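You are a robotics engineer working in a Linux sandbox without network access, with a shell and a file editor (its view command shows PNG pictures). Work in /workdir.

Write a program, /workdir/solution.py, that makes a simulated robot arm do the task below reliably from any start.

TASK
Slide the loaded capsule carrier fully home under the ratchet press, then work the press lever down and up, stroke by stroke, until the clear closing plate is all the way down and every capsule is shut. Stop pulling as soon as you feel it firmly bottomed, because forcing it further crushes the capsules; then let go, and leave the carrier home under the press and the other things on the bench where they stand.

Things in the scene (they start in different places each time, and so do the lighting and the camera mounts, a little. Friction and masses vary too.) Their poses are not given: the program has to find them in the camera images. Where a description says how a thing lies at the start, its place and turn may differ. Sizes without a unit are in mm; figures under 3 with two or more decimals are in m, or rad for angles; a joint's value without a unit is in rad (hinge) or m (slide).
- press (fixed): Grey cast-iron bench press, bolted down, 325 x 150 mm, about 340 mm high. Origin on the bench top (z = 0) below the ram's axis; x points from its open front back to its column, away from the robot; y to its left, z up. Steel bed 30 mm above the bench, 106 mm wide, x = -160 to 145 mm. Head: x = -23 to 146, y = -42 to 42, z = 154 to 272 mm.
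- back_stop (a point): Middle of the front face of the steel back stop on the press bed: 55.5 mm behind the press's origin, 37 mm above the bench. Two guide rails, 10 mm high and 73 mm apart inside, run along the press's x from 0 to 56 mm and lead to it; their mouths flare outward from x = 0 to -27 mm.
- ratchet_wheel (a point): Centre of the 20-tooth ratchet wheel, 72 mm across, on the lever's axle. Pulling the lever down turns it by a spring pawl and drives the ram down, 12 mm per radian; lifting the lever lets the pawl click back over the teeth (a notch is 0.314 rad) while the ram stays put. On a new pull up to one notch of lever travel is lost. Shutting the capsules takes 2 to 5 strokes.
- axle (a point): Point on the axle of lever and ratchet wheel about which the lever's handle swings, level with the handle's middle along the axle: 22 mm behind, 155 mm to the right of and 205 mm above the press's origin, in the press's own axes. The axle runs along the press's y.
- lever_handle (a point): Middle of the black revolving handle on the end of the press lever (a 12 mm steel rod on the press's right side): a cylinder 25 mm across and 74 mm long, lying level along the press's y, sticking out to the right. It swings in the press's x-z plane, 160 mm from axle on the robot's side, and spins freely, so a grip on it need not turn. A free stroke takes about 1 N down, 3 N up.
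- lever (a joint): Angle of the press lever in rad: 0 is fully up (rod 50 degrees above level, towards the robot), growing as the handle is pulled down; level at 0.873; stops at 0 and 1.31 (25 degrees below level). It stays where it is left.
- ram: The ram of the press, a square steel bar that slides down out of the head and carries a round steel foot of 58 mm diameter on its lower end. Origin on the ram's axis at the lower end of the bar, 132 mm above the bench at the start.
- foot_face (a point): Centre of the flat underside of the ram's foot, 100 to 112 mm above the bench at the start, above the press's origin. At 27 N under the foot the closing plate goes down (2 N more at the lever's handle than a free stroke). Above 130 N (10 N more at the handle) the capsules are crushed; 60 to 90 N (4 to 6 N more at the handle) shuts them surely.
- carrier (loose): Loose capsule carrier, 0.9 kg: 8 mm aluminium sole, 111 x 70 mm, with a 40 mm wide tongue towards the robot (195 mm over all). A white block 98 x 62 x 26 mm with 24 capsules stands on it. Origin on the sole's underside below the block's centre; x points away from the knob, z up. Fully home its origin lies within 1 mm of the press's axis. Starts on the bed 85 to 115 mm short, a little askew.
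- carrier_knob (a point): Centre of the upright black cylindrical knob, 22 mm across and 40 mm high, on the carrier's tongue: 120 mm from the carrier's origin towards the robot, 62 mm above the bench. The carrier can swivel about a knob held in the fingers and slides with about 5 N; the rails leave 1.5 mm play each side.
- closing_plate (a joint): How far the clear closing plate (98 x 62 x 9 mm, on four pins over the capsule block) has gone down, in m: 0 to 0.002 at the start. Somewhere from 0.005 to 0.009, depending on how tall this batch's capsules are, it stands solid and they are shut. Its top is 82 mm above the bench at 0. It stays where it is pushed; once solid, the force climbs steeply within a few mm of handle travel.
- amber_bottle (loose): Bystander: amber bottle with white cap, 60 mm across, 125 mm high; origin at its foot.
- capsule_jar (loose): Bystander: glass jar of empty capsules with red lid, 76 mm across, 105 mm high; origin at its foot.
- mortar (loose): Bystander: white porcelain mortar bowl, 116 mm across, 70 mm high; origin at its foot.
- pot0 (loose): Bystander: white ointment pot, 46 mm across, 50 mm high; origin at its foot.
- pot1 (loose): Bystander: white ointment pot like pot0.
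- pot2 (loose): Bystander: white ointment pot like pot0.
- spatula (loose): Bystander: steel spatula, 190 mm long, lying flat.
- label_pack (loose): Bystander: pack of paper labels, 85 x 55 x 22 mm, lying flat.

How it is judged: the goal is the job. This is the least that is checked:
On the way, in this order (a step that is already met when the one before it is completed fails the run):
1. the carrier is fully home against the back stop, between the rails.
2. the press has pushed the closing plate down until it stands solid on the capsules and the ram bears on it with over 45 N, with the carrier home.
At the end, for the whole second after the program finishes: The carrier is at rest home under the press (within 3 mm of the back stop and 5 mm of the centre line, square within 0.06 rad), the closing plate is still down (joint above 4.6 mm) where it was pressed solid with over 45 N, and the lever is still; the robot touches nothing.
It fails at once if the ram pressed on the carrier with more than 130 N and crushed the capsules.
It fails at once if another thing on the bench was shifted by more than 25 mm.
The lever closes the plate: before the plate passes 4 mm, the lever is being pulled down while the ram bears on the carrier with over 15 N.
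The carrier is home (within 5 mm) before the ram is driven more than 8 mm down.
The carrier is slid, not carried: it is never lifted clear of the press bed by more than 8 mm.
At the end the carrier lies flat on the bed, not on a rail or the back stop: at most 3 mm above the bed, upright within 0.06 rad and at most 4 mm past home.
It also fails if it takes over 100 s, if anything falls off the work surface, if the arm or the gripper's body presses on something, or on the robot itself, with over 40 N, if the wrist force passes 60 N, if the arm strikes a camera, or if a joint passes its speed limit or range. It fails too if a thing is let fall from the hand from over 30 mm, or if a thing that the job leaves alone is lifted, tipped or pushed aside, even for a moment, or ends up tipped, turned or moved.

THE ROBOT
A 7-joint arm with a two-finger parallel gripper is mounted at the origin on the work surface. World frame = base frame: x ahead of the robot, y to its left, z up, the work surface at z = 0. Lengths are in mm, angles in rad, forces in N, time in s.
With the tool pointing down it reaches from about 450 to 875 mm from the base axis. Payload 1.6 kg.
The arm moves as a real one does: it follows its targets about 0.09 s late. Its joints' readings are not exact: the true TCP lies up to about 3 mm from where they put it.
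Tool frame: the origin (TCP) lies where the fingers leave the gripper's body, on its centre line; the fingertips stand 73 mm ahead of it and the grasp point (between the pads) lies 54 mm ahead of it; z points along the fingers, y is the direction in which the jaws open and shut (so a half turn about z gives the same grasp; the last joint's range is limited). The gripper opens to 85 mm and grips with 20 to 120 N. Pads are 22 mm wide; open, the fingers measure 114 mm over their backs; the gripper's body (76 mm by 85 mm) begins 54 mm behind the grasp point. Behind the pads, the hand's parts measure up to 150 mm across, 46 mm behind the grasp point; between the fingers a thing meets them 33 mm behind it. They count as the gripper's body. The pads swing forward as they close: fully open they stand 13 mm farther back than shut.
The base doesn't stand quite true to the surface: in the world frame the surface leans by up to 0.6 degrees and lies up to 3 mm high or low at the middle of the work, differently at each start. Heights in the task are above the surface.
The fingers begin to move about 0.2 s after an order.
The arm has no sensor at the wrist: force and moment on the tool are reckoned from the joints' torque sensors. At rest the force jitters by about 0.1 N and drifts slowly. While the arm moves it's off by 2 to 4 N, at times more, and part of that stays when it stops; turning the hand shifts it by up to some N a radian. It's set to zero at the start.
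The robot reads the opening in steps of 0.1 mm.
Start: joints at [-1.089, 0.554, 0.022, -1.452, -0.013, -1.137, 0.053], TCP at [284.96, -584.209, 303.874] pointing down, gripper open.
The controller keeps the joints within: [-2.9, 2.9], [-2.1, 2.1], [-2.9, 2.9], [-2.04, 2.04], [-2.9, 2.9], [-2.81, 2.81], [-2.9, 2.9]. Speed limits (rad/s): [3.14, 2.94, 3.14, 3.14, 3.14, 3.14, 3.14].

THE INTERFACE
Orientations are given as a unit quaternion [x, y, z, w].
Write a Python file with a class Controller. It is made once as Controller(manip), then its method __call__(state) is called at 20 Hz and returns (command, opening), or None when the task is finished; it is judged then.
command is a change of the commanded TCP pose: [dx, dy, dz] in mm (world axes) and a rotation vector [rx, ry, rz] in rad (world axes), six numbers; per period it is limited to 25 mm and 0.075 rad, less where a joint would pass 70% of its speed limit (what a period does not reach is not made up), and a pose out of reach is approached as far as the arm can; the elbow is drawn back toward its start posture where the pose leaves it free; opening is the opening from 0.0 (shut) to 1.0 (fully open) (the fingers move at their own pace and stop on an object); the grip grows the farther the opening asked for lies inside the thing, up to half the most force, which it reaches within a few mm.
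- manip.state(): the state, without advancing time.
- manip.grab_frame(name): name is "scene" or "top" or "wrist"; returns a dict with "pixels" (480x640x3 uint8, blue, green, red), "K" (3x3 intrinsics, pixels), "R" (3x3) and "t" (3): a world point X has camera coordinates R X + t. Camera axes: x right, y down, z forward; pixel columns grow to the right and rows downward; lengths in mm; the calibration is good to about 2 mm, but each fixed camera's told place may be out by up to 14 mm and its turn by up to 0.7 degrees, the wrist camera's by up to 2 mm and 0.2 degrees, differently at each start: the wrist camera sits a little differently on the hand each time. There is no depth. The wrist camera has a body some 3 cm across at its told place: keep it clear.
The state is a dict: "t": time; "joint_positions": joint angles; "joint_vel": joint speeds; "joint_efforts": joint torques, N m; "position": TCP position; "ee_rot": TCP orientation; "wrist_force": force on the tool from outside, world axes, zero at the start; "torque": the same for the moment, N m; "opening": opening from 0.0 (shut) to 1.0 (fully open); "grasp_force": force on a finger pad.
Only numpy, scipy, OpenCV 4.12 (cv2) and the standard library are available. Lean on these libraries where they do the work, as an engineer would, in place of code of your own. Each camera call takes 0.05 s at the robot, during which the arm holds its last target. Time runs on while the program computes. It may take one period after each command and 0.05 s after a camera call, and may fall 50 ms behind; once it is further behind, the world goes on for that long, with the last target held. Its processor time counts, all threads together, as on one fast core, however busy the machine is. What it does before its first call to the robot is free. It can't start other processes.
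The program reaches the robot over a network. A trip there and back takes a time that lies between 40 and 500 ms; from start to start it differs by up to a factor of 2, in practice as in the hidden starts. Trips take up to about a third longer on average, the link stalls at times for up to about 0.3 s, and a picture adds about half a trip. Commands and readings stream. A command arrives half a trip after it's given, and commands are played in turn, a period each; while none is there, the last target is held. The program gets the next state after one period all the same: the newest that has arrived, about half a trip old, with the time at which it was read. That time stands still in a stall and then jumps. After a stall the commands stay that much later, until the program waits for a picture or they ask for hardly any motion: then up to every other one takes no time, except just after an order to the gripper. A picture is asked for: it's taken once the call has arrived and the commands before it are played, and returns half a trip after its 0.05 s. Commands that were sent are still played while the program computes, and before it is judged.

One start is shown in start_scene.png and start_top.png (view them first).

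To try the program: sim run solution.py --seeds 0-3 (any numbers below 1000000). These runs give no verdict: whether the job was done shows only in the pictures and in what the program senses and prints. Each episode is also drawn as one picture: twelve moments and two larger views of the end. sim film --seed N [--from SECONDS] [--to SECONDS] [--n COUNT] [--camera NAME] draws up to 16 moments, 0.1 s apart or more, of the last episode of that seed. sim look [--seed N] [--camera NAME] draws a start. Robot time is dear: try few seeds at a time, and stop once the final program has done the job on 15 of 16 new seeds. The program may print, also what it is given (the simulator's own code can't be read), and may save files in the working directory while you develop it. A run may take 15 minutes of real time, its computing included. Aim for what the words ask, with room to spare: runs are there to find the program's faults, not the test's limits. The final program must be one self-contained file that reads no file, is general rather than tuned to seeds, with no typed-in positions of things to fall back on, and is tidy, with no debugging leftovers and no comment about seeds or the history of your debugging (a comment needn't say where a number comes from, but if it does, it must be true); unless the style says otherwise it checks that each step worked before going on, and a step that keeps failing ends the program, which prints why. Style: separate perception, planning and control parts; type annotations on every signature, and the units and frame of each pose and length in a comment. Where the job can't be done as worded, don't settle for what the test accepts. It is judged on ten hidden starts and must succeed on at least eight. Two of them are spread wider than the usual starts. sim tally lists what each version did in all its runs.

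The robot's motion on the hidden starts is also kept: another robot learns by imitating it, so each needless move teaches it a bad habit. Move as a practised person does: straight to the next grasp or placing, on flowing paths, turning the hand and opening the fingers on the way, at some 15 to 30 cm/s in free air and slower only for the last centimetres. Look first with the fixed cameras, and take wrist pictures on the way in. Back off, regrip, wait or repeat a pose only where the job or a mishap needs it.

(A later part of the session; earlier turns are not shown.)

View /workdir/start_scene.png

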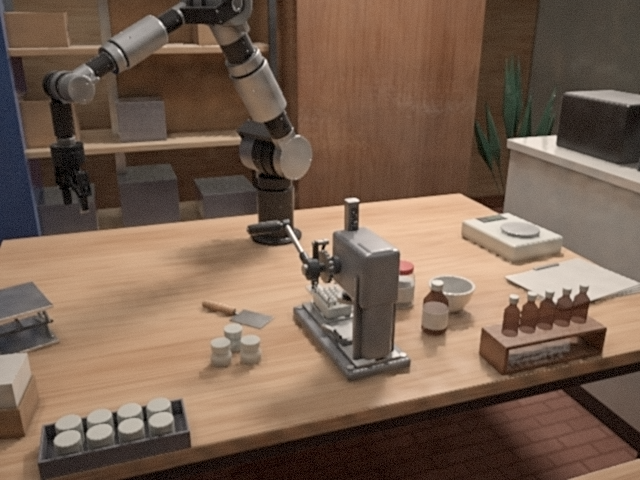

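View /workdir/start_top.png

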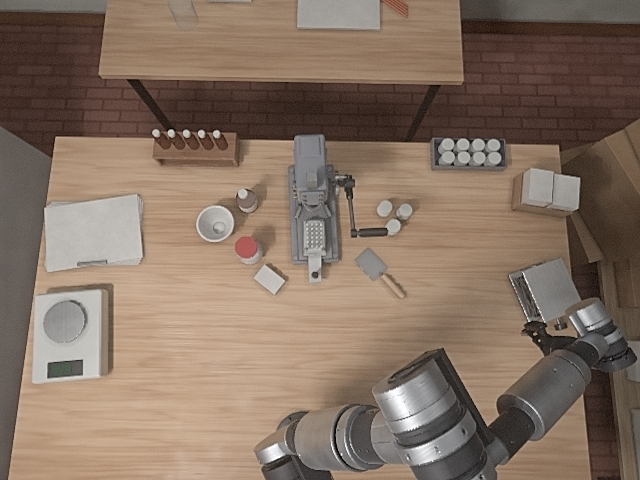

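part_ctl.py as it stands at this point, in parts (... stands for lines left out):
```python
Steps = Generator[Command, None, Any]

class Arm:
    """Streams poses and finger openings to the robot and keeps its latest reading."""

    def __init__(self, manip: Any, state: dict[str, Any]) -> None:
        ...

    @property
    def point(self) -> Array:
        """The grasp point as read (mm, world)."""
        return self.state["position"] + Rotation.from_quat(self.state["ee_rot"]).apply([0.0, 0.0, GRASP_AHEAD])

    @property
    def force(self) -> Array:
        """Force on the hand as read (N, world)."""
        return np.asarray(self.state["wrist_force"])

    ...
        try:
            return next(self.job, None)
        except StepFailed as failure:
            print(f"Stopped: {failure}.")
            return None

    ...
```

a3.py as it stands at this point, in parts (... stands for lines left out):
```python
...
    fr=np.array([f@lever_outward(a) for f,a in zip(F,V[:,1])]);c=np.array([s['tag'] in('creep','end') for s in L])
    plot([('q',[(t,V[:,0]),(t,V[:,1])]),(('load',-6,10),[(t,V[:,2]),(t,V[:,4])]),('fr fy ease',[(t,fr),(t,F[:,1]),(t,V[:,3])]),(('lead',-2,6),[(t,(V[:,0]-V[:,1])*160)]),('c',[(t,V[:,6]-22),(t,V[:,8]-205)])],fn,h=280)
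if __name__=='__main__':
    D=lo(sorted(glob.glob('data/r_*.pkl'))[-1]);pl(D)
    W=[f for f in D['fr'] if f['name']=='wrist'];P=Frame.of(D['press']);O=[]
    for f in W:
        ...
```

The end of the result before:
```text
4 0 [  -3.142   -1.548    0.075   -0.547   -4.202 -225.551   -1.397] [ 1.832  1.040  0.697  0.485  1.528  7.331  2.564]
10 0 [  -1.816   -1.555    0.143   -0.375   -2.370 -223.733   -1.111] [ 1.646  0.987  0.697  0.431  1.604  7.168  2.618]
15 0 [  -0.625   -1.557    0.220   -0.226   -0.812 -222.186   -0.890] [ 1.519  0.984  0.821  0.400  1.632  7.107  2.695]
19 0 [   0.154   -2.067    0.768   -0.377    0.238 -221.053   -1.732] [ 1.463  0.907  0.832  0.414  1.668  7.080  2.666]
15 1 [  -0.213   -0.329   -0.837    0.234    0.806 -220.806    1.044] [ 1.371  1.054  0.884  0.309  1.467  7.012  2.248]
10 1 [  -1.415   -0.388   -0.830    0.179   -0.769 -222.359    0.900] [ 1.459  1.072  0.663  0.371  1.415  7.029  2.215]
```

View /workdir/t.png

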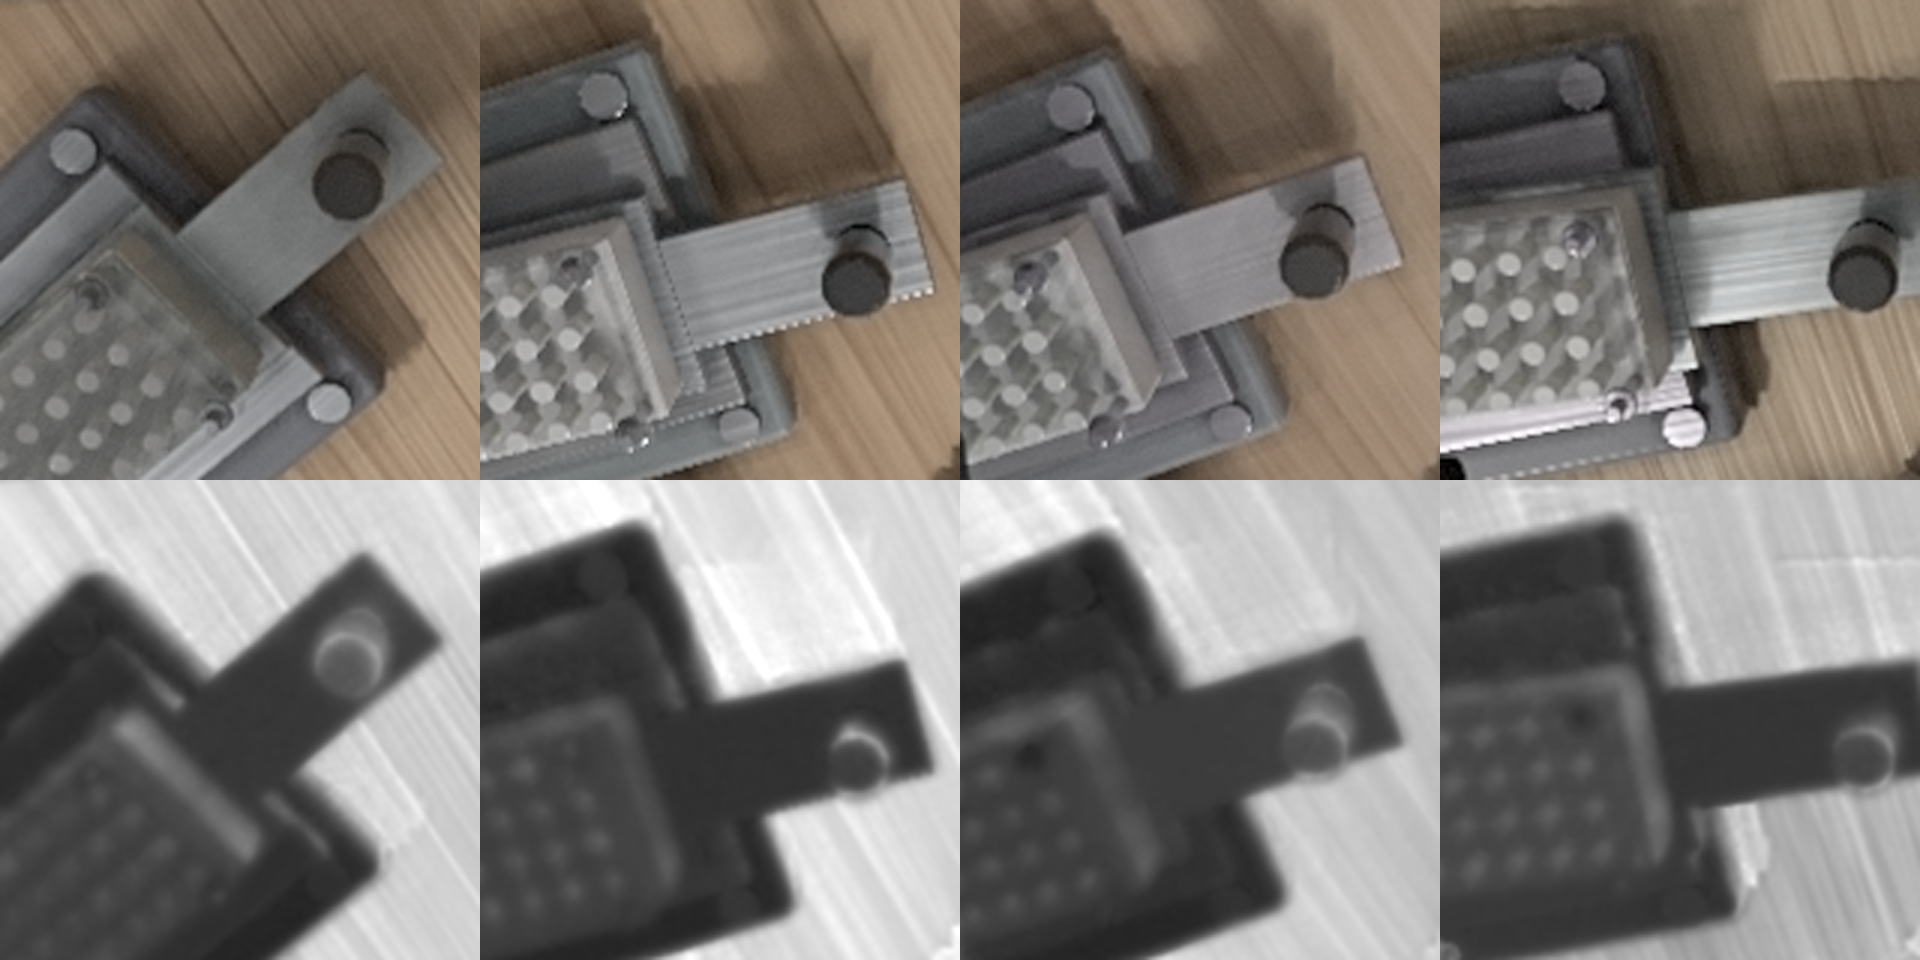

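```bash
cd /workdir; cat > solution.py <<'E'
"""Slide the capsule carrier home under the ratchet press and shut the capsules with the lever.

The press and the carrier are found by fitting their outlines to the overhead and wrist pictures.
The lever is worked by feel: briskly while the closing plate cannot be solid yet, then slowly
until the load on the handle has risen by as much as shuts the capsules.

Units are mm, rad, N and s throughout.  Frames:
  world    the robot's base: x ahead, y left, z up.
  press    on the bench below the ram: x towards the column, y left, z up.
  carrier  on the bench below the carrier's knob: x from the knob to the block, y left, z up.
"""
from __future__ import annotations

from collections import deque
from dataclasses import dataclass, field, replace
from typing import Any, Callable, Generator, Iterable, Optional, Sequence, TypeVar

import cv2
import numpy as np
from scipy.interpolate import BSpline
from scipy.ndimage import gaussian_filter1d
from scipy.optimize import brentq, least_squares
from scipy.spatial.transform import Rotation

Array = np.ndarray


class StepFailed(Exception):
    """A step of the job did not work; the message says why."""


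# ======================================================================================
# The press and the carrier
# ======================================================================================

def box(x: tuple[float, float], y: tuple[float, float], z: tuple[float, float]) -> Array:
    """Corners (mm) of the box spanning the given ranges (mm), in the frame of those ranges."""
    return np.array([[a, b, c] for a in x for b in y for c in z], float)


def cylinder(start: Array, end: Array, radius: float) -> Array:
    """Points (mm) on the rims of a cylinder of a radius (mm), in the frame of its end points (mm)."""
    across = np.linalg.svd(np.atleast_2d(end - start))[2][1:]
    turn = np.linspace(0.0, 2 * np.pi, 20, endpoint=False)
    rim = radius * np.column_stack([np.cos(turn), np.sin(turn)]) @ across
    return np.vstack([start + rim, end + rim])


# Press frame, mm.  The base's sides mirror the bench, so only its rounded top shows as grey.
BASE = np.vstack([box((-169.4, 154.4), (-74.4, 74.4), (14, 17)), box((-166, 151), (-71, 71), (21, 21))])
HEAD = box((-21, 144), (-41, 41), (154, 271))
COLUMN = box((75, 146), (-50, 50), (20, 200))
RATCHET = box((-16, 60), (-125, -42), (167, 270))
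AXLE = np.array([22.0, -155.0, 205.0])
KNOB_HOME = np.array([-120.0, 0.0, 0.0])    # the carrier frame's origin when the carrier is home

LEVER_RADIUS = 160.0        # mm from the axle to the handle
LEVER_LEVEL = 0.873         # rad, lever angle at which the rod is level
LEVER_STOP = 1.31           # rad, lever angle at the lower stop
NOTCH = np.pi / 10          # rad of lever angle per ratchet tooth
HANDLE_WIDTH = 25.0         # mm
GEARING = LEVER_RADIUS / 12.0   # mm of handle travel per mm of ram travel

# Travel of the handle along its arc while it drives the ram, mm.
TRAVEL_TO_PLATE = (100.0 - 82.0) * GEARING      # the least before the foot meets the plate
TRAVEL_TO_SOLID = (100.0 - 77.0) * GEARING      # the least before the plate stands solid
TRAVEL_ON_PLATE = (5.0 - 2.0) * GEARING         # the least from the one to the other
TRAVEL_MOST = (112.0 - 73.0) * GEARING + NOTCH * LEVER_RADIUS   # the most, with the first notch lost

# Carrier frame, mm.
KNOB_WIDTH = 22.0
KNOB_HEIGHT = 82.0
KNOB_TOP = cylinder(np.array([0.0, 0.0, KNOB_HEIGHT - 3]), np.array([0.0, 0.0, KNOB_HEIGHT - 1]), 10.5)
TONGUE = box((-19.5, 64.5), (-20, 20), (33, 38))


@dataclass(frozen=True)
class Frame:
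    """An upright frame standing on the bench."""
    origin: Array   # mm, world
    yaw: float      # rad about the world's z

    @staticmethod
    def of(values: Array) -> Frame:
        """The frame given by x, y, z (mm, world) and yaw (rad)."""
        return Frame(np.array(values[:3], float), float(values[3]))

    @property
    def values(self) -> Array:
        """x, y, z (mm, world) and yaw (rad)."""
        return np.r_[self.origin, self.yaw]

    @property
    def axes(self) -> Array:
        """Matrix whose columns are the frame's axes in the world."""
        c, s = np.cos(self.yaw), np.sin(self.yaw)
        return np.array([[c, -s, 0.0], [s, c, 0.0], [0.0, 0.0, 1.0]])

    def to_world(self, points: Array | Sequence[float]) -> Array:
        """Points of this frame (mm) in the world (mm)."""
        return np.asarray(points) @ self.axes.T + self.origin

    def from_world(self, points: Array) -> Array:
        """Points of the world (mm) in this frame (mm)."""
        return (points - self.origin) @ self.axes


def lever_outward(angle: float) -> Array:
    """Unit vector (press frame) from the axle to the handle at a lever angle (rad)."""
    return np.array([-np.cos(LEVER_LEVEL - angle), 0.0, np.sin(LEVER_LEVEL - angle)])


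def handle_centre(angle: float) -> Array:
    """Middle of the handle (mm, press frame) at a lever angle (rad)."""
    return AXLE + LEVER_RADIUS * lever_outward(angle)


def lever_parts(angle: float) -> tuple[Array, Array, Array]:
    """Handle, eye and bare part of the rod (mm, press frame) at a lever angle (rad)."""
    left, middle = np.array([0.0, 1.0, 0.0]), handle_centre(angle)
    handle = np.vstack([cylinder(middle - 18 * left, middle + 18 * left, HANDLE_WIDTH / 2),
                        cylinder(middle - 36 * left, middle + 36 * left, 10.8)])
    eye = middle + 50 * left
    return (handle, cylinder(eye - 8 * left, eye + 8 * left, 12.0),
            cylinder(eye - 112 * lever_outward(angle), eye, 6.0))


# ======================================================================================
# Perception: sight
# ======================================================================================

# px, the part of the wrist picture that the open fingers may hide.
FINGERS = np.array([[0, 366], [118, 300], [172, 300], [174, 372], [140, 420], [312, 420], [366, 390],
                    [364, 300], [415, 300], [470, 372], [545, 374], [620, 479], [0, 479]], np.int32)


class View:
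    """One picture with its calibration and the cues in which the parts stand out darker."""

    def __init__(self, frame: dict[str, Array], hidden: Optional[Array] = None) -> None:
        self.rotation = np.asarray(frame["R"])      # world to camera
        self.shift = np.asarray(frame["t"])         # mm, world to camera
        self.intrinsics = np.asarray(frame["K"])    # px
        blue, green, red = cv2.split(cv2.GaussianBlur(frame["pixels"].astype(np.float32), (0, 0), 0.8))
        total = blue + green + red + 30
        self.warmth = (red - blue) / total          # grey metal against the wooden bench
        self.redness = (2 * red - blue) / 1000      # dark lever against bench and pots
        self.lightness = np.log(total) / 10         # black knob against aluminium
        self.hidden = np.zeros(total.shape, np.uint8)
        if hidden is not None:
            cv2.fillPoly(self.hidden, [hidden], 1)

    def project(self, points: Array) -> Array:
        """Pixels of world points (mm)."""
        rays = (points @ self.rotation.T + self.shift) @ self.intrinsics.T
        return rays[:, :2] / np.maximum(rays[:, 2:], 20.0)

    def on_level(self, pixel: Array, height: float) -> Array:
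        """The point (mm, world) seen at a pixel, given its height (mm, world)."""
        centre = -self.rotation.T @ self.shift
        ray = self.rotation.T @ np.linalg.solve(self.intrinsics, np.r_[pixel, 1.0])
        return centre + ray * (height - centre[2]) / ray[2]

    def silhouette(self, parts: Iterable[Array], margin: int = 0) -> Array:
        """Mask of convex parts (mm, world), grown by a margin (px)."""
        mask = np.zeros_like(self.hidden)
        for part in parts:
            hull = cv2.convexHull(np.round(self.project(part) * 8).astype(np.int32))
            cv2.fillConvexPoly(mask, hull, 1, shift=3)
        return cv2.dilate(mask, np.ones((2 * margin + 1,) * 2, np.uint8))

    def darkest_match(self, cue: Array, parts: Sequence[Array], origin: Array, region: Array,
                      margin: int) -> tuple[float, Array]:
        """Slide the parts' silhouette to where it is darkest against a margin (px) around it.

        Parts, their origin and the region to which that is confined are in mm, world.
        Returns the contrast there and the origin's place (mm, world).
        """
        inside = self.silhouette(parts).astype(np.float32)
        surround = self.silhouette(parts, margin)
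        left, top, width, height = cv2.boundingRect(surround)
        column, row = np.round(self.project(origin[None])[0] - [left, top]).astype(int)
        if not (0 <= column < width and 0 <= row < height):
            raise StepFailed("what is looked for lies outside the picture")
        ring = surround - inside
        kernel = (ring / ring.sum() - inside / inside.sum())[top:top + height, left:left + width]
        contrast = cv2.filter2D(cue, -1, kernel, anchor=(int(column), int(row)))
        _, peak, _, pixel = cv2.minMaxLoc(contrast, self.silhouette([region]) & (1 - self.hidden))
        return peak, self.on_level(np.array(pixel), origin[2])


@dataclass
class Outline:
    """A convex part whose outline is looked for in a picture."""
    shape: Callable[[Array], Array]                 # fitted values -> the part's points (mm, world)
    cue: Array                                      # image in which the part is darker than its ground
    clutter: Callable[[Array], Sequence[Array]]     # fitted values -> parts (mm, world) that spoil it


@dataclass
class EdgeMatches:
    """Points along a part's outline, each paired with the strongest edge near it in the picture."""
    shape: Callable[[Array], Array]     # as in Outline
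    mix: Array                          # each point as a weighting of the part's points
    normals: Array                      # outward, in the picture
    edges: Array                        # px
    sought: int                         # points looked for, with or without success

    def misfit(self, view: View, values: Array) -> Array:
        """Distance (px) of each outline point from its edge."""
        return np.sum((view.project(self.mix @ self.shape(values)) - self.edges) * self.normals, axis=1)


def sample_hull(pixels: Array) -> tuple[Array, Array]:
    """Points every few px round the convex hull of pixels: as weightings of them, and outward normals."""
    hull = cv2.convexHull(pixels.astype(np.float32), returnPoints=False).ravel()
    mix, normals = [], []
    for first, second in zip(hull, np.roll(hull, -1)):
        along = pixels[second] - pixels[first]
        length = np.linalg.norm(along) + 1e-9
        count = int(np.clip(np.ceil(length / 3), 1, 150))
        share = (np.arange(count) + 0.5) / count
        weights = np.zeros((count, len(pixels)))
        weights[:, first], weights[:, second] = 1 - share, share
        mix.append(weights)
        normals.append(np.tile([along[1] / length, -along[0] / length], (count, 1)))
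    return np.vstack(mix), np.vstack(normals)


def match_edges(view: View, outline: Outline, values: Array, reach: int) -> EdgeMatches:
    """Search across a part's predicted outline, up to `reach` px each way, for its true edge."""
    corners = outline.shape(values)
    mix, normals = sample_hull(view.project(corners))
    points = view.project(mix @ corners)
    offsets = np.arange(-reach - 1, reach + 1.25, 0.25)     # px
    lines = (points[:, None] + offsets[None, :, None] * normals[:, None]).astype(np.float32)
    profile = cv2.remap(outline.cue, lines, None, cv2.INTER_LINEAR, borderMode=cv2.BORDER_REPLICATE)
    spoilt = view.silhouette(outline.clutter(values), margin=3) | view.hidden
    blocked = cv2.remap(spoilt, lines, None, cv2.INTER_NEAREST, borderValue=1) > 0
    rise = np.where(blocked, 0.0, gaussian_filter1d(profile, 3.0, axis=1, order=1) * 4)[:, 4:-4]   # per px
    clear = ~blocked[:, len(offsets) // 2]
    found = clear & (rise.max(axis=1) > 0.008)
    edges = points + offsets[4:-4][rise.argmax(axis=1), None] * normals
    return EdgeMatches(outline.shape, mix[found], normals[found], edges[found], int(clear.sum()))


def fit_outlines(view: View, outlines: Sequence[Outline], guess: Array, spread: Sequence[float],
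                 reaches: Sequence[int], what: str) -> Array:
    """Values (mm, rad) that lay the outlines on the picture's edges.

    `spread` is how far each value may lie from its guess, `reaches` the shrinking search range (px).
    """
    def residuals(trial: Array, matches: Sequence[EdgeMatches], softness: float) -> Array:
        misfit = np.concatenate([m.misfit(view, trial) for m in matches]) / softness
        return np.r_[0.3 * np.sign(misfit) * np.sqrt(np.log1p(misfit ** 2)), (trial - guess) / spread]

    values, matches = guess, []
    for reach in reaches:
        matches = [match_edges(view, outline, values, reach) for outline in outlines]
        values = least_squares(residuals, values, x_scale=spread, max_nfev=12, ftol=1e-4,
                               args=(matches, max(1.0, reach / 6))).x
    agreeing = sum(int(np.sum(np.abs(m.misfit(view, values)) < 2.0)) for m in matches)
    if agreeing < max(10, 0.45 * sum(m.sought for m in matches)):
        raise StepFailed(f"the {what} could not be made out in the picture")
    return values


def outline_of(part: Array, cue: Array, *clutter: Array) -> Outline:
    """Outline of a part amid clutter (both mm, in the frame whose values are being fitted)."""
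    return Outline(lambda values: Frame.of(values).to_world(part), cue,
                   lambda values: [Frame.of(values).to_world(other) for other in clutter])


def search_press(view: View) -> Frame:
    """Rough place of the press: the best match of its grey silhouette within the arm's reach."""
    region = box((450, 950), (-400, 400), (0, 0))   # mm, world
    middle = region.mean(axis=0)
    bench = np.median(view.warmth[view.silhouette([region]) > 0])
    warm = (view.warmth > bench / 2).astype(np.float32)
    candidates = []
    for yaw in np.linspace(-0.6, 0.6, 9):
        parts = [Frame(middle, yaw).to_world(part) for part in (BASE, HEAD, COLUMN)]
        contrast, origin = view.darkest_match(warm, parts, middle, region, margin=8)
        candidates.append((contrast, Frame(origin, yaw)))
    return max(candidates, key=lambda candidate: candidate[0])[1]


def survey(view: View) -> tuple[Frame, float]:
    """The press and the lever's angle (rad), as the overhead camera sees them."""
    outlines = [outline_of(BASE, view.warmth, HEAD, COLUMN, RATCHET),
                outline_of(HEAD, view.warmth, BASE, RATCHET)]
    press = Frame.of(fit_outlines(view, outlines, search_press(view).values, (40, 40, 0.1, 0.2),
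                                  (10, 5, 3), "press"))

    def contrast(angle: float) -> float:
        handle = [press.to_world(lever_parts(angle)[0])]
        inside = view.silhouette(handle)
        ring = view.silhouette(handle, margin=3) - inside
        return cv2.mean(view.redness, ring)[0] - cv2.mean(view.redness, inside)[0]

    return press, float(max(np.arange(0.0, LEVER_LEVEL, 0.025), key=contrast))


def locate_press(view: View, guess: Frame, lever_angle: float) -> Frame:
    """The press, from the outline of its base in a wrist picture; the lever's angle is in rad."""
    tongue = box((-260, -160), (-38, 38), (30, 38))     # mm, press frame: wherever it may lie
    base = outline_of(BASE, view.warmth, HEAD, COLUMN, RATCHET, tongue, *lever_parts(lever_angle))
    return Frame.of(fit_outlines(view, [base], guess.values, (25, 25, 2, 0.05), (36, 16, 6, 3), "press"))


def locate_carrier(view: View, press: Frame) -> Frame:
    """The carrier, from its knob and, while that overhangs the press, its tongue in a wrist picture."""
    up = np.array([0.0, 0.0, KNOB_HEIGHT])
    lane = press.to_world(box((-260, -110), (-30, 30), (0, 0)) + up)    # where the knob's top may be
    middle = lane.mean(axis=0)
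    _, top = view.darkest_match(view.lightness, [middle - up + KNOB_TOP], middle, lane, margin=4)
    knob = outline_of(KNOB_TOP, view.lightness)
    values = fit_outlines(view, [knob], np.r_[top - up, press.yaw], (5, 5, 0.01, 0.01), (4, 3), "knob")
    if press.from_world(values[:3])[0] < BASE[:, 0].min() - 15:
        tongue = replace(outline_of(TONGUE, view.warmth), clutter=lambda _: [press.to_world(BASE)])
        values = fit_outlines(view, [tongue, knob], values, (3, 3, 0.01, 0.15), (9, 5, 3), "carrier")
    return Frame.of(values)


def locate_lever(view: View, press: Frame, guess: float) -> tuple[Array, float]:
    """The handle's middle (mm, world) and the lever's angle (rad) from a close wrist picture."""
    def part(index: int) -> Callable[[Array], Array]:
        return lambda values: Frame(values[:3], press.yaw).to_world(lever_parts(values[3])[index])

    handle, eye, rod = part(0), part(1), part(2)
    body = [press.to_world(piece) for piece in (BASE, HEAD, RATCHET)]
    outlines = [Outline(handle, view.redness, lambda values: [eye(values), *body]),
                Outline(eye, view.redness, lambda values: [handle(values), rod(values), *body]),
                Outline(rod, view.redness, lambda values: [eye(values), *body])]
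    values = fit_outlines(view, outlines, np.r_[press.origin, guess], (2, 2, 2, 0.15), (36, 16, 6, 3), "lever")
    return Frame(values[:3], press.yaw).to_world(handle_centre(values[3])), float(values[3])


# ======================================================================================
# Perception: feel
# ======================================================================================

PLATE_LOAD = 2.0            # N more at the handle while the plate goes down
SOLID_STIFFNESS = 1.2       # N per mm of handle travel once the plate is solid


class Arc:
    """The circle on which the gripped handle carries the hand, refined from where the hand has been."""

    def __init__(self, press: Frame, grip: Array, angle: float) -> None:
        """`grip` is the grasp point (mm, world) with the lever at about `angle` (rad)."""
        self.press = press
        self.seen_centre = press.from_world(grip) - LEVER_RADIUS * lever_outward(angle)     # mm, press frame
        self.centre = self.seen_centre.copy()                                               # mm, press frame
        self.trace = press.from_world(grip)[None, ::2]                                      # mm, press x and z

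    def learn(self, point: Array) -> None:
        """Take in a reading of the grasp point (mm, world)."""
        def residuals(centre: Array) -> Array:
            return np.r_[(np.linalg.norm(self.trace - centre, axis=1) - LEVER_RADIUS) / 0.3,
                         (centre - self.seen_centre[::2]) / 4.0]

        local = self.press.from_world(point)[::2]
        if np.linalg.norm(local - self.trace[-1]) > 2.0:
            self.trace = np.vstack([self.trace, local])
            self.centre[::2] = least_squares(residuals, self.centre[::2], method="lm").x

    def polar(self, point: Array) -> tuple[float, float]:
        """Lever angle (rad) and distance from the axle (mm) of a point (mm, world)."""
        x, _, z = self.press.from_world(point) - self.centre
        return LEVER_LEVEL - float(np.arctan2(z, -x)), float(np.hypot(x, z))

    def point(self, angle: float, radius: float) -> Array:
        """The point (mm, world) at a lever angle (rad) and a distance from the axle (mm)."""
        return self.press.to_world(self.centre + radius * lever_outward(angle))

    def outward(self, angle: float) -> Array:
        """Unit vector (world) from the axle to the handle at a lever angle (rad)."""
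        return self.press.axes @ lever_outward(angle)


class PlateFeel:
    """What the load on the handle tells of the closing plate.

    Travel is the handle's way along its arc (mm) since the first pull began, less the ways back.
    The force reading's error changes with the way covered, not with time, so loads are averaged over travel.
    """
    SPACING = 0.5       # mm of travel between the loads in `extra`
    DOUBT = 10.0        # N mm of low load that it takes to rule out that the plate was going down

    def __init__(self) -> None:
        self.samples: list[tuple[float, float, float]] = []     # travel (mm), lever angle (rad), load (N)
        self.deepest = 0.0              # mm, the most travel read so far
        self.clear = TRAVEL_TO_SOLID    # mm of travel up to which the plate is sure not to be solid
        self.rise = 0.0                 # N by which the latest load exceeds that of the moving plate
        self.steady_rise = 0.0          # N, the same from the last 2 mm, if the plate was solid over them

    def add(self, travel: float, angle: float, load: float) -> None:
        """Take in the load (N) read while pulling, with its travel (mm) and lever angle (rad)."""
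        if travel < self.deepest + 0.05:
            return
        self.deepest = travel
        self.samples.append((travel, angle, load))
        if travel < TRAVEL_TO_PLATE:
            return
        way, extra = self.extra()
        # The running sum falls while the ram is free and climbs once it pushes the plate.
        evidence = np.cumsum(extra - 0.4 * PLATE_LOAD) * self.SPACING
        possible = way >= TRAVEL_TO_PLATE - self.SPACING
        first_touch = way[possible & (evidence < evidence[possible].min() + self.DOUBT)][0]
        self.clear = max(TRAVEL_TO_SOLID, first_touch + TRAVEL_ON_PLATE)

        back = travel - way     # mm
        moving_plate = max(extra[(back > 4.0) & (back < 20.0)].mean(), 0.85 * PLATE_LOAD)
        self.rise = float(extra[back < 0.7].mean() - moving_plate)
        self.steady_rise = float((extra + SOLID_STIFFNESS * back)[back < 2.2].mean() - moving_plate)

    def extra(self) -> tuple[Array, Array]:
        """Evenly spaced travels (mm) up to the deepest, and the load at each beyond a free stroke's (N)."""
        travels, angles, loads = np.array(self.samples).T
        way = np.arange(self.deepest, 8.0, -self.SPACING)[::-1]
        angle, load = np.interp(way, travels, angles), np.interp(way, travels, loads)
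        free = way < TRAVEL_TO_PLATE
        return way, load - np.polyval(np.polyfit(angle[free], load[free], 1), angle)


# ======================================================================================
# Planning
# ======================================================================================

PERIOD = 0.05               # s between commands
GRASP_AHEAD = 54.0          # mm from the TCP to the grasp point
FULL_OPENING = 85.0         # mm between the pads
WRIST_BEHIND = 290.0        # mm from the grasp point back to the centre of the wrist
SHOULDER = np.array([0.0, 0.0, 281.0])      # mm, world
FOLDED_REACH = 499.0        # mm from shoulder to wrist with the elbow just short of its limit

AIR_SPEED = 290.0           # mm/s
NEAR_SPEED = 70.0           # mm/s, over the last centimetres before a grasp
TURN_SPEED = 1.1            # rad/s
ACCELERATION = 700.0        # mm/s^2
SLIDE_SPEED = 110.0         # mm/s
SEAT_SPEED = 12.0           # mm/s, onto the back stop
SEAT_BEFORE = 5.0           # mm short of home from which the back stop may be met
SEAT_BEYOND = 12.0          # mm past home by which it must have been felt

PINCH_HEIGHT = 73.0         # mm above the bench: a short pinch lets the hand tilt without tipping the carrier
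PINCH_AHEAD = 10.0          # mm from the grasp point to the middle of that pinch
CAMERA_ASTERN = -2.5        # rad of yaw from straight outward: keeps the camera away from the press's head


@dataclass(frozen=True)
class Pose:
    """A pose of the hand, which points down but for its lean."""
    point: Array    # mm, world: the grasp point
    yaw: float      # rad, world: heading of the tool's x, the side on which the camera sits
    lean: Array = field(default_factory=lambda: np.zeros(2))    # rad, world x and y of a rotation vector

    @staticmethod
    def of(values: Array) -> Pose:
        """The pose given by point (mm, world), yaw and lean (rad)."""
        return Pose(values[:3], float(values[3]), values[4:6])

    @property
    def values(self) -> Array:
        """Point (mm, world), yaw and lean (rad)."""
        return np.r_[self.point, self.yaw, self.lean]

    @property
    def rotation(self) -> Rotation:
        """Tool frame to world."""
        return Rotation.from_rotvec(np.r_[self.lean, 0.0]) * Rotation.from_euler("xz", [np.pi, self.yaw])

    def behind(self, distance: float) -> Array:
        """The point (mm, world) on the hand's axis at a distance (mm) behind the grasp point."""
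        return self.point - self.rotation.apply([0.0, 0.0, distance])

    def raised(self, height: float) -> Pose:
        """The same pose higher by a height (mm, world z)."""
        return replace(self, point=self.point + [0.0, 0.0, height])


def bearing(point: Array) -> float:
    """Heading (rad, world) of a point (mm, world) from the robot's base."""
    return float(np.arctan2(point[1], point[0]))


def reachable(point: Array, yaw: float, towards: float, ahead: float = 0.0) -> Pose:
    """The pose at a yaw (rad) that has a point (mm, world) `ahead` mm in front of its grasp point.

    Close to the base the elbow can't fold enough, so the wrist leans out along the heading
    `towards` (rad, world) as far as it must.
    """
    def leaning(angle: float) -> Pose:
        pose = Pose(point, yaw, angle * np.array([-np.sin(towards), np.cos(towards)]))
        return replace(pose, point=pose.behind(ahead))

    def room(angle: float) -> float:
        return float(np.linalg.norm(leaning(angle).behind(WRIST_BEHIND) - SHOULDER)) - FOLDED_REACH

    if room(0.0) >= 0:
        return leaning(0.0)
    if room(0.7) < 0:
        raise StepFailed("the press stands too close to the robot's base")
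    return leaning(brentq(room, 0.0, 0.7, xtol=1e-4))


def timed(path: Array, speeds: Array) -> list[Pose]:
    """One pose per period along a dense path of pose values, from rest to rest.

    `speeds` (mm/s) caps the speed at each sample; turning counts as travel at the ratio of the top speeds.
    """
    change = np.diff(path, axis=0)
    steps = np.maximum(np.linalg.norm(change[:, :3], axis=1),
                       np.linalg.norm(change[:, 3:], axis=1) * AIR_SPEED / TURN_SPEED) + 1e-6     # mm
    covered = np.r_[0.0, np.cumsum(steps)]
    caps = np.r_[0.0, speeds[1:-1], 0.0]
    speed = np.sqrt(np.min(caps ** 2 + 2 * ACCELERATION * np.abs(covered[:, None] - covered), axis=1))
    times = np.r_[0.0, np.cumsum(2 * steps / (speed[1:] + speed[:-1]))]
    ticks = np.linspace(0.0, times[-1], int(np.ceil(times[-1] / PERIOD)) + 1)[1:]
    return [Pose.of(row) for row in np.column_stack([np.interp(ticks, times, v) for v in path.T])]


def curve(guides: Sequence[Pose], speed: float = AIR_SPEED, slow_end: float = 0.0,
          slow_speed: float = NEAR_SPEED) -> list[Pose]:
    """A flowing move from the first pose to the last that rounds off the poses between them.

    Speeds are in mm/s; the last `slow_end` mm are covered at the slow one.
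    """
    degree = min(2, len(guides) - 1)
    knots = np.r_[[0.0] * degree, np.linspace(0.0, 1.0, len(guides) - degree + 1), [1.0] * degree]
    path = BSpline(knots, [guide.values for guide in guides], degree)(np.linspace(0.0, 1.0, 200))
    near = np.linalg.norm(path[:, :3] - path[-1, :3], axis=1) < slow_end
    return timed(path, np.where(near, slow_speed, speed))


def knob_pose(carrier_origin: Array, yaw: float, above: float = 0.0) -> Pose:
    """The pinch at a yaw (rad) on the carrier (mm, world), or `above` mm over it; leans about the jaws' axis."""
    return reachable(carrier_origin + [0.0, 0.0, PINCH_HEIGHT + above], yaw, yaw + np.pi, PINCH_AHEAD)


def handle_pose(point: Array, press: Frame) -> Pose:
    """The grip on the handle at a point (mm, world), with a lean that serves the whole stroke."""
    yaw = press.yaw - np.pi / 2
    stroke = [reachable(press.to_world(handle_centre(angle)), yaw, press.yaw)
              for angle in np.linspace(LEVER_LEVEL, LEVER_STOP, 3)]
    return Pose(point, yaw, max((pose.lean for pose in stroke), key=np.linalg.norm))


def plan_carrier_look(start: Pose, press: Frame) -> list[Pose]:
    """Round the front of the lever to above the knob, with the carrier and the press's base in view."""
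    above, beside = press.to_world([-235.0, -25.0, 270.0]), press.to_world([-280.0, -200.0, 300.0])  # mm, world
    look = reachable(above, bearing(above) - 2.1, bearing(above))
    return curve([start, reachable(beside, (start.yaw + 3 * look.yaw) / 4, bearing(beside)), look])


def plan_knob_grasp(start: Pose, carrier: Frame) -> list[Pose]:
    """Over the knob and down onto it."""
    yaw = bearing(carrier.origin) + CAMERA_ASTERN
    grasp = knob_pose(carrier.origin, yaw)
    over = knob_pose(carrier.origin, (start.yaw + yaw) / 2, start.point[2] - grasp.point[2] - 55.0)
    return curve([start, over, grasp.raised(50.0), grasp], slow_end=20.0)


def plan_slide(grasp: Pose, carrier: Frame, press: Frame) -> list[Pose]:
    """Square the carrier up before the rails and slide it on to just past home, righting the hand."""
    first, last = press.from_world(carrier.origin)[0], KNOB_HOME[0] + SEAT_BEYOND     # mm, press x
    yaw = grasp.yaw + press.yaw - carrier.yaw
    guides = [knob_pose(press.to_world([x, 0.0, 0.0]), yaw) for x in np.linspace(first, last, 8)[1:]]
    return curve([grasp, *guides], SLIDE_SPEED, SEAT_BEFORE + SEAT_BEYOND, SEAT_SPEED)


def lever_look_pose(press: Frame, lever_angle: float) -> Pose:
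    """Above the lever (at an angle in rad), with its handle, the press's base and the knob in view."""
    point = press.to_world([-150.0, -65.0, max(handle_centre(lever_angle)[2], 250.0) + 60.0])     # mm, world
    return reachable(point, press.yaw - 2.15, bearing(point))


def plan_lever_look(start: Pose, press: Frame, lever_angle: float) -> list[Pose]:
    """Up off the knob, clear of the lever (at an angle in rad), and towards its handle."""
    look = lever_look_pose(press, lever_angle)
    height = press.from_world(look.point)[2] - 25.0     # mm, press z
    rise = replace(look, point=press.to_world([-145.0, 0.0, height]), yaw=(start.yaw + look.yaw) / 2)
    return curve([start, start.raised(70.0), rise, look])


def plan_handle_grasp(start: Pose, handle: Array, press: Frame) -> list[Pose]:
    """Over the rod and down onto the handle's middle (mm, world)."""
    grasp = handle_pose(handle, press)
    return curve([start, grasp.raised(65.0), grasp], slow_end=15.0)


# ======================================================================================
# Control
# ======================================================================================

Command = tuple[Array, float]           # change of the TCP's pose (mm and rad, world) and opening (0 to 1)
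Steps = Generator[Command, None, Any]   # one command per period, then the step's result
Seen = TypeVar("Seen")

ATTEMPTS = 3
STRIKE_FORCE = 28.0         # N of unexpected force on the hand at which a move is given up
JAM_FORCE = 12.0            # N above the sliding force: the carrier has caught on something
SEAT_FORCE = 5.0            # N above the sliding force: the carrier is against the back stop
HOME_TOLERANCE = 4.0        # mm by which the wrist camera may see the knob short of home
FINGER_CLEARANCE = 14.0     # mm between each pad and the thing, as the hand comes down over it
KNOB_SQUEEZE = 0.9          # mm: a light grip, in which the knob slips as the hand rights itself
HANDLE_SQUEEZE = 3.0        # mm: a firm grip
LETTING_GO = 0.3            # s from the order to open until the pads are off

STROKE_END = LEVER_STOP - 0.07      # rad, where a pull ends
STROKE_RESERVE = 0.035      # rad by which a pull goes on while the load is rising
LIFT_NOTCHES = 3            # the most that fit between the lever's stops
PAWL_DROP = 0.07            # rad lifted beyond the last notch, for the pawl to fall in
FIRST_PULL_SPEED = 110.0    # mm/s, while the arc is being learnt
STROKE_SPEED = 160.0        # mm/s
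STROKE_ACCELERATION = 450.0     # mm/s^2
CREEP_LEAD = 2.4            # mm of travel ordered but not yet felt, while the plate may be solid
SHUT_RISE = 3.7             # N above the moving plate's load: about 75 N under the foot


class Arm:
    """Streams poses and finger openings to the robot and keeps its latest reading."""

    def __init__(self, manip: Any, state: dict[str, Any]) -> None:
        self.manip = manip
        self.state = state
        self.opening = FULL_OPENING     # mm, as ordered
        heading = bearing(Rotation.from_quat(state["ee_rot"]).apply([1.0, 0.0, 0.0]))
        self.pose = Pose(self.point, heading)   # as ordered
        self.idle_force = self.force    # N, world: read with an empty hand just before the last grasp

    @property
    def point(self) -> Array:
        """The grasp point as read (mm, world)."""
        return self.state["position"] + Rotation.from_quat(self.state["ee_rot"]).apply([0.0, 0.0, GRASP_AHEAD])

    @property
    def force(self) -> Array:
        """Force on the hand as read (N, world)."""
        return np.asarray(self.state["wrist_force"])

    def holds(self, width: float) -> bool:
        """Whether the pads press on a thing of about this width (mm)."""
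        return self.state["grasp_force"] > 4.0 and abs(self.state["opening"] * FULL_OPENING - width) < 4.0

    def see(self, camera: str, read: Callable[[View], Seen]) -> Seen:
        """What `read` makes of a camera's picture; takes another if it can't make it out."""
        for _ in range(ATTEMPTS - 1):
            try:
                return read(self.view(camera))
            except StepFailed as failure:
                print(f"Looking again: {failure}.")
        return read(self.view(camera))

    def view(self, camera: str) -> View:
        """A new picture from a camera."""
        return View(self.manip.grab_frame(camera), FINGERS if camera == "wrist" else None)

    def step(self, pose: Pose) -> Steps:
        """Order a pose for one period."""
        shift = pose.behind(GRASP_AHEAD) - self.pose.behind(GRASP_AHEAD)
        turn = (pose.rotation * self.pose.rotation.inv()).as_rotvec()
        self.pose = pose
        yield np.r_[shift, turn], self.opening / FULL_OPENING

    def follow(self, poses: Sequence[Pose]) -> Steps:
        """Move through free air, one pose per period."""
        before = self.force
        for pose in poses:
            yield from self.step(pose)
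            if np.linalg.norm(self.force - before) > STRIKE_FORCE:
                raise StepFailed("the hand struck something")

    def grasp(self, approach: Sequence[Pose], width: float, squeeze: float) -> Steps:
        """Close on a thing of a width (mm), by `squeeze` mm more, as the approach ends; returns whether held."""
        self.opening = width + 2 * FINGER_CLEARANCE
        yield from self.follow(approach[:-3])
        self.opening = width - squeeze
        forces = []
        for pose in [*approach[-3:], approach[-1], approach[-1]]:
            yield from self.step(pose)
            forces.append(self.force)
        self.idle_force = np.mean(forces, axis=0)
        firm = 0
        for _ in range(round(2.0 / PERIOD)):
            firm = firm + 1 if self.holds(width) else 0
            if firm >= 2:
                return True
            yield from self.step(self.pose)
        return False

    def release(self, opening: float, ease: Array) -> Steps:
        """Open to a width (mm), taking up `ease` (mm, world) so that the arm doesn't spring as it comes free."""
        self.opening = opening
        start = self.pose
        for share in np.minimum(1.0, np.linspace(0.0, 2.0, round(LETTING_GO / PERIOD) + 1)[1:]):
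            yield from self.step(replace(start, point=start.point + share * ease))


class Lag:
    """How far the readings of the lever trail the orders, through the link and the servos."""

    def __init__(self) -> None:
        self.orders: deque[float] = deque([0.0], maxlen=30)     # mm along the arc ordered so far, per period
        self.delays: list[int] = []                             # periods from an order to its reading
        self.offsets: deque[float] = deque(maxlen=16)           # mm of lead not explained by the delay

    def note(self, step: float, lead: float) -> None:
        """Take in the step just ordered and the lead of all orders over the reading (both mm along the arc)."""
        self.orders.append(self.orders[-1] + step)
        since = self.orders[-1] - np.array(self.orders)[::-1]   # mm ordered in the last 0, 1, 2... periods
        if abs(step) > 4.0 and lead * step > 0 and abs(lead) < np.abs(since).max() - 20.0:
            self.delays.append(int(np.argmax(np.abs(since) >= abs(lead) - abs(step) / 2)))
        under_way = since[min(round(self.delay / PERIOD), len(since) - 1)]
        if 0.0 <= under_way < 2 * CREEP_LEAD and np.all(np.diff(since[:12]) >= 0):
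            self.offsets.append(lead - under_way)

    @property
    def delay(self) -> float:
        """Time (s) from an order to its reading, when the link has not stalled."""
        return PERIOD * float(np.percentile(self.delays, 30)) if self.delays else 0.5

    @property
    def offset(self) -> float:
        """Lead (mm along the arc) that remains at rest, from sag and strain of the arm."""
        return float(np.clip(min(self.offsets, default=0.0), -3.0, 3.0))


class Lever:
    """Works the gripped lever along its arc until the closing plate is felt to be firmly down."""

    def __init__(self, arm: Arm, press: Frame, angle: float) -> None:
        """The lever stands at about `angle` (rad)."""
        self.arm = arm
        self.grip = arm.point           # mm, world
        self.arc = Arc(press, self.grip, angle)
        self.feel = PlateFeel()
        self.lag = Lag()
        self.give = np.zeros(3)         # mm, world: shift of the orders that keeps strain off the axle
        self.notches = 0                # taken by the lifts ordered so far
        self.read_notches = 0           # taken by the lifts that the readings have come to
        self.read_point = self.grip     # mm, world

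    @property
    def ordered_angle(self) -> float:
        """The lever's angle as ordered (rad)."""
        return self.arc.polar(self.arm.pose.point - self.give)[0]

    @property
    def read_angle(self) -> float:
        """The lever's angle as read (rad)."""
        return self.arc.polar(self.read_point)[0]

    def travel(self, angle: float, notches: int) -> float:
        """Travel (mm, as in PlateFeel) at a lever angle (rad) after lifting over so many notches."""
        return (angle - self.arc.polar(self.grip)[0] + notches * NOTCH) * LEVER_RADIUS

    def sense(self) -> None:
        """Take in the arm's latest reading."""
        if not self.arm.holds(HANDLE_WIDTH):
            raise StepFailed("the lever's handle slipped from the fingers")
        force = self.arm.force - self.arm.idle_force
        if np.linalg.norm(force) > STRIKE_FORCE:
            raise StepFailed("the lever is stuck")
        self.arc.learn(self.arm.point)
        before, self.read_point = self.read_angle, self.arm.point
        angle = self.read_angle
        if angle < before - 0.01:
            self.read_notches = self.notches
        elif angle > before:
            load = float(force @ self.arc.outward(angle - np.pi / 2))
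            self.feel.add(self.travel(angle, self.read_notches), angle, load)
        strain = force @ self.arc.outward(angle)    # N
        self.give += 0.008 * (strain - np.clip(strain, -2.0, 2.0)) * self.arc.outward(angle)

    def move(self, speed: float) -> Steps:
        """Go along the arc for one period at a speed (mm/s, positive down)."""
        angle, radius = self.arc.polar(self.arm.pose.point - self.give)
        angle += speed * PERIOD / LEVER_RADIUS
        radius += float(np.clip(LEVER_RADIUS - radius, -0.4, 0.4))
        yield from self.arm.step(replace(self.arm.pose, point=self.arc.point(angle, radius) + self.give))
        self.sense()
        self.lag.note(speed * PERIOD, (self.ordered_angle - self.read_angle) * LEVER_RADIUS)

    @staticmethod
    def brisk_speed(speed: float, left: float, top: float) -> float:
        """Next speed (mm/s) after `speed`, at most `top`, on a move that must stop within `left` mm."""
        gain = STROKE_ACCELERATION * PERIOD
        braking = np.sqrt(2 * STROKE_ACCELERATION * max(left, 0.0) + gain ** 2 / 4) - gain / 2
        return float(min(top, speed + gain, braking, max(left, 0.0) / PERIOD))

    def lift(self) -> Steps:
        """Lift the lever so that the pawl takes new teeth."""
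        goal = self.ordered_angle - LIFT_NOTCHES * NOTCH - PAWL_DROP
        self.notches += LIFT_NOTCHES
        speed = 0.0
        while (left := (self.ordered_angle - goal) * LEVER_RADIUS) > 0.3:
            speed = self.brisk_speed(speed, left, STROKE_SPEED)
            yield from self.move(-speed)

    def pull(self) -> Steps:
        """Pull one stroke, or part of one; returns whether the plate is firmly down."""
        feel, speed = self.feel, 0.0
        top = STROKE_SPEED if self.notches else FIRST_PULL_SPEED
        while not (feel.rise > SHUT_RISE - 0.6 and feel.steady_rise > SHUT_RISE - 0.3):
            ordered = self.travel(self.ordered_angle, self.notches)
            end = self.travel(STROKE_END + (STROKE_RESERVE if feel.rise > 1.5 else 0.0), self.notches)
            unfelt = ordered - self.lag.offset - max(feel.deepest, feel.clear)
            if ordered > end - 0.3 and unfelt < 0.3:
                return False
            # Order no more than would shut the capsules if the plate were solid from the last reading on.
            room = (SHUT_RISE - min(feel.rise, feel.steady_rise)) / SOLID_STIFFNESS - unfelt
            creep = min(CREEP_LEAD / self.lag.delay, max(0.0, min(room, end - ordered)) / PERIOD)
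            safe = min(end, max(feel.clear, feel.deepest - 3.0))
            speed = max(creep, self.brisk_speed(speed, safe - ordered, top))
            yield from self.move(speed)
        return True

    def shut_capsules(self) -> Steps:
        """Pull and lift, stroke by stroke, until the plate is firmly down."""
        while not (yield from self.pull()):
            if self.feel.deepest > TRAVEL_MOST + 30.0:
                raise StepFailed("the closing plate was never felt to bottom")
            yield from self.lift()


def slide_carrier(arm: Arm, carrier: Frame, press: Frame) -> Steps:
    """Pinch the knob, push until the carrier stops, and let go; returns whether it met the back stop."""
    seated = False
    forward = press.axes[:, 0]
    if (yield from arm.grasp(plan_knob_grasp(arm.pose, carrier), KNOB_WIDTH, KNOB_SQUEEZE)):
        start, pushes = arm.point, []
        for pose in plan_slide(arm.pose, carrier, press):
            yield from arm.step(pose)
            if (arm.point - start) @ forward > 1.0:
                pushes.append(-arm.force @ forward)
            near_home = press.from_world(arm.point)[0] > KNOB_HOME[0] - SEAT_BEFORE - 2.0
            if len(pushes) > 4 and min(pushes[-2:]) > np.median(pushes) + (SEAT_FORCE if near_home else JAM_FORCE):
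                seated = near_home
                break
    strain = max(0.0, (arm.pose.point - arm.point) @ forward - 1.5)     # mm
    yield from arm.release(FULL_OPENING, -strain * forward)
    return seated


def do_job(arm: Arm) -> Steps:
    """The whole job, from the first look to letting go of the lever."""
    def read_carrier(view: View) -> tuple[Frame, Frame, View]:
        seen = locate_press(view, press, angle)
        return seen, locate_carrier(view, seen), view

    press, angle = arm.see("top", survey)
    yield from arm.follow(plan_carrier_look(arm.pose, press))
    press, carrier, view = arm.see("wrist", read_carrier)

    for _ in range(ATTEMPTS):
        seated = yield from slide_carrier(arm, carrier, press)
        yield from arm.follow(plan_lever_look(arm.pose, press, angle))
        press, carrier, view = arm.see("wrist", read_carrier)
        short = KNOB_HOME[0] - press.from_world(carrier.origin)[0]      # mm
        if short < (HOME_TOLERANCE if seated else HOME_TOLERANCE / 2):
            break
        print(f"The carrier is {short:.0f} mm short of home.")
    else:
        raise StepFailed("the carrier would not go home")

    for _ in range(ATTEMPTS):
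        handle, angle = locate_lever(view, press, angle)
        if (yield from arm.grasp(plan_handle_grasp(arm.pose, handle, press), HANDLE_WIDTH, HANDLE_SQUEEZE)):
            break
        print("The fingers missed the lever's handle.")
        yield from arm.release(FULL_OPENING, np.zeros(3))
        yield from arm.follow(curve([arm.pose, arm.pose.raised(65.0), lever_look_pose(press, angle)]))
        view = arm.view("wrist")
    else:
        raise StepFailed("the lever's handle could not be gripped")

    lever = Lever(arm, press, angle)
    yield from lever.shut_capsules()
    yield from arm.release(HANDLE_WIDTH + 2 * FINGER_CLEARANCE, np.zeros(3))
    yield from arm.follow(curve([arm.pose, arm.pose.raised(60.0)]))
    if arm.holds(HANDLE_WIDTH):
        raise StepFailed("the fingers did not let go of the lever")
    print(f"Done: the plate bottomed on stroke {lever.notches // LIFT_NOTCHES + 1}.")


class Controller:
    """Runs the job one period at a time."""

    def __init__(self, manip: Any) -> None:
        self.arm = Arm(manip, manip.state())
        self.job = do_job(self.arm)

    def __call__(self, state: dict[str, Any]) -> Optional[Command]:
        self.arm.state = state
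        try:
            return next(self.job, None)
        except StepFailed as failure:
            print(f"Stopped: {failure}.")
            return None
E
cat > mc.py <<'E'
import sys,numpy as np
from multiprocessing import Pool
import solution as S
from solution import *
class FA(Arm):
    def __init__(s,p): s.p=p.copy(); s.f=np.zeros(3); s.pose=Pose(p.copy(),0.); s.idle_force=np.zeros(3)
    point=property(lambda s:s.p); force=property(lambda s:s.f)
    def holds(s,w): return True
    def step(s,pose):
        s.pose=pose; yield pose.point
def learn(s,p): pass
S.Arc.learn=learn
def run(a):
    seed,kw=a
    for k,v in kw.items(): setattr(S,k,v)
    r=np.random.default_rng(seed);q0=r.uniform(.25,.7);f=r.uniform(100,112);p0=r.uniform(0,2);sol=r.uniform(5,9);k=1.2*r.uniform(.85,1.15);step=r.uniform(1.7,2.2)
    rtt=r.uniform(.08,.24)*kw.get('RT',1);off0=r.uniform(-1,2);sl=r.normal(0,.8)
    P=Frame(np.zeros(3),0.);arm=FA(handle_centre(q0));lv=Lever(arm,P,q0);g=lv.shut_capsules()
    dt=.01;s=q0*160;tgt=s;bite=(0.395+np.ceil((q0-.395)/NOTCH)*NOTCH)*160;W=0;on=(f-82+p0)*GEARING;so=(f-82+sol)*GEARING
    n1,n2=r.normal(size=2);Q=[];ST=[];t=0;stall=-1;nxt=0;Fm=0;done=None;last=s;tc=0;vs=[];lastarr=0
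    for i in range(12000):
        t=i*dt
        if r.random()<dt/6: stall=t+r.uniform(.1,.3)
        if i%5==0 and done is None:
            while ST and ST[0][0]<=t: _,arm.p,arm.f=ST.pop(0)
            try: p=next(g)
            except StopIteration: done=t;p=None
            except StepFailed as e: return (-1,t,0,0,0)
            if p is not None:
                c=lv.arc.polar(p-lv.give)[0]*160;Q.append((max(t,stall)+rtt/2*r.uniform(1,1.5),c,abs(c-last)<.08));vs.append(abs(c-last)/.05);last=c
        if Q and Q[0][0]<=t and t>=nxt-1e-9:
            _,tgt,tiny=Q.pop(0);nxt=t+.05
            if tiny and Q and Q[0][0]<=t: _,tgt,_=Q.pop(0)
        e=0 if s<bite-.01 or W<on else step+k*max(0,W-so)
        off=off0*(1.2-s/160)+e*.2*(1.3-s/160)
        ds=(tgt-(off if t>.3 else 0)-s)*dt/.08;s+=ds
        if s>bite: W+=s-bite;bite=s
        while s<bite-NOTCH*160-4: bite-=NOTCH*160
        Fm=max(Fm,(27+k*(W-so)*GEARING) if W>so else 0)
        a1,a2=np.exp(-abs(ds)/1.0),np.exp(-abs(ds)/12);n1=a1*n1+np.sqrt(1-a1*a1)*r.normal();n2=a2*n2+np.sqrt(1-a2*a2)*r.normal()
        if i%5==2:
            load=(e if ds>-.01 else -6)+1+sl*(s/160-.7)+.63*n1+.33*n2+.1*r.normal()
            ST.append((max(max(t,stall)+rtt/2*r.uniform(1,1.5),ST[-1][0] if ST else 0),handle_centre(s/160),load*lever_outward(s/160-np.pi/2)))
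        if done is not None and t>done+.8: break
    vs=np.array(vs);return Fm,t,(vs<14).sum()*.05,lv.notches/3+1,lv.lag.delay-rtt
if __name__=='__main__':
    N=int(sys.argv[1])
    for kw in eval(sys.argv[2]):
        with Pool(4) as p: R=np.array(p.map(run,[(i,kw) for i in range(N)]))
        F=R[:,0];print(kw,'F pct',np.percentile(F,[0,1,5,50,95,99,100]).round(),'<45',np.nonzero(F<45)[0],'>130',np.nonzero(F>130)[0],'in60-90 %.2f'%np.mean((F>60)&(F<90)),'t',np.percentile(R[:,1],[50,95,100]).round(1),'slow',np.percentile(R[:,2],[50,95,100]).round(1),'strokes',np.bincount(R[:,3].astype(int)),'d-rtt',np.percentile(R[:,4],[5,50,95]).round(2))
E
export OMP_NUM_THREADS=1 OPENBLAS_NUM_THREADS=1; time python3 mc.py 600 "[{},{'CREEP_LEAD':2.0},{'CREEP_LEAD':2.8},{'RT':2.2}]"
```

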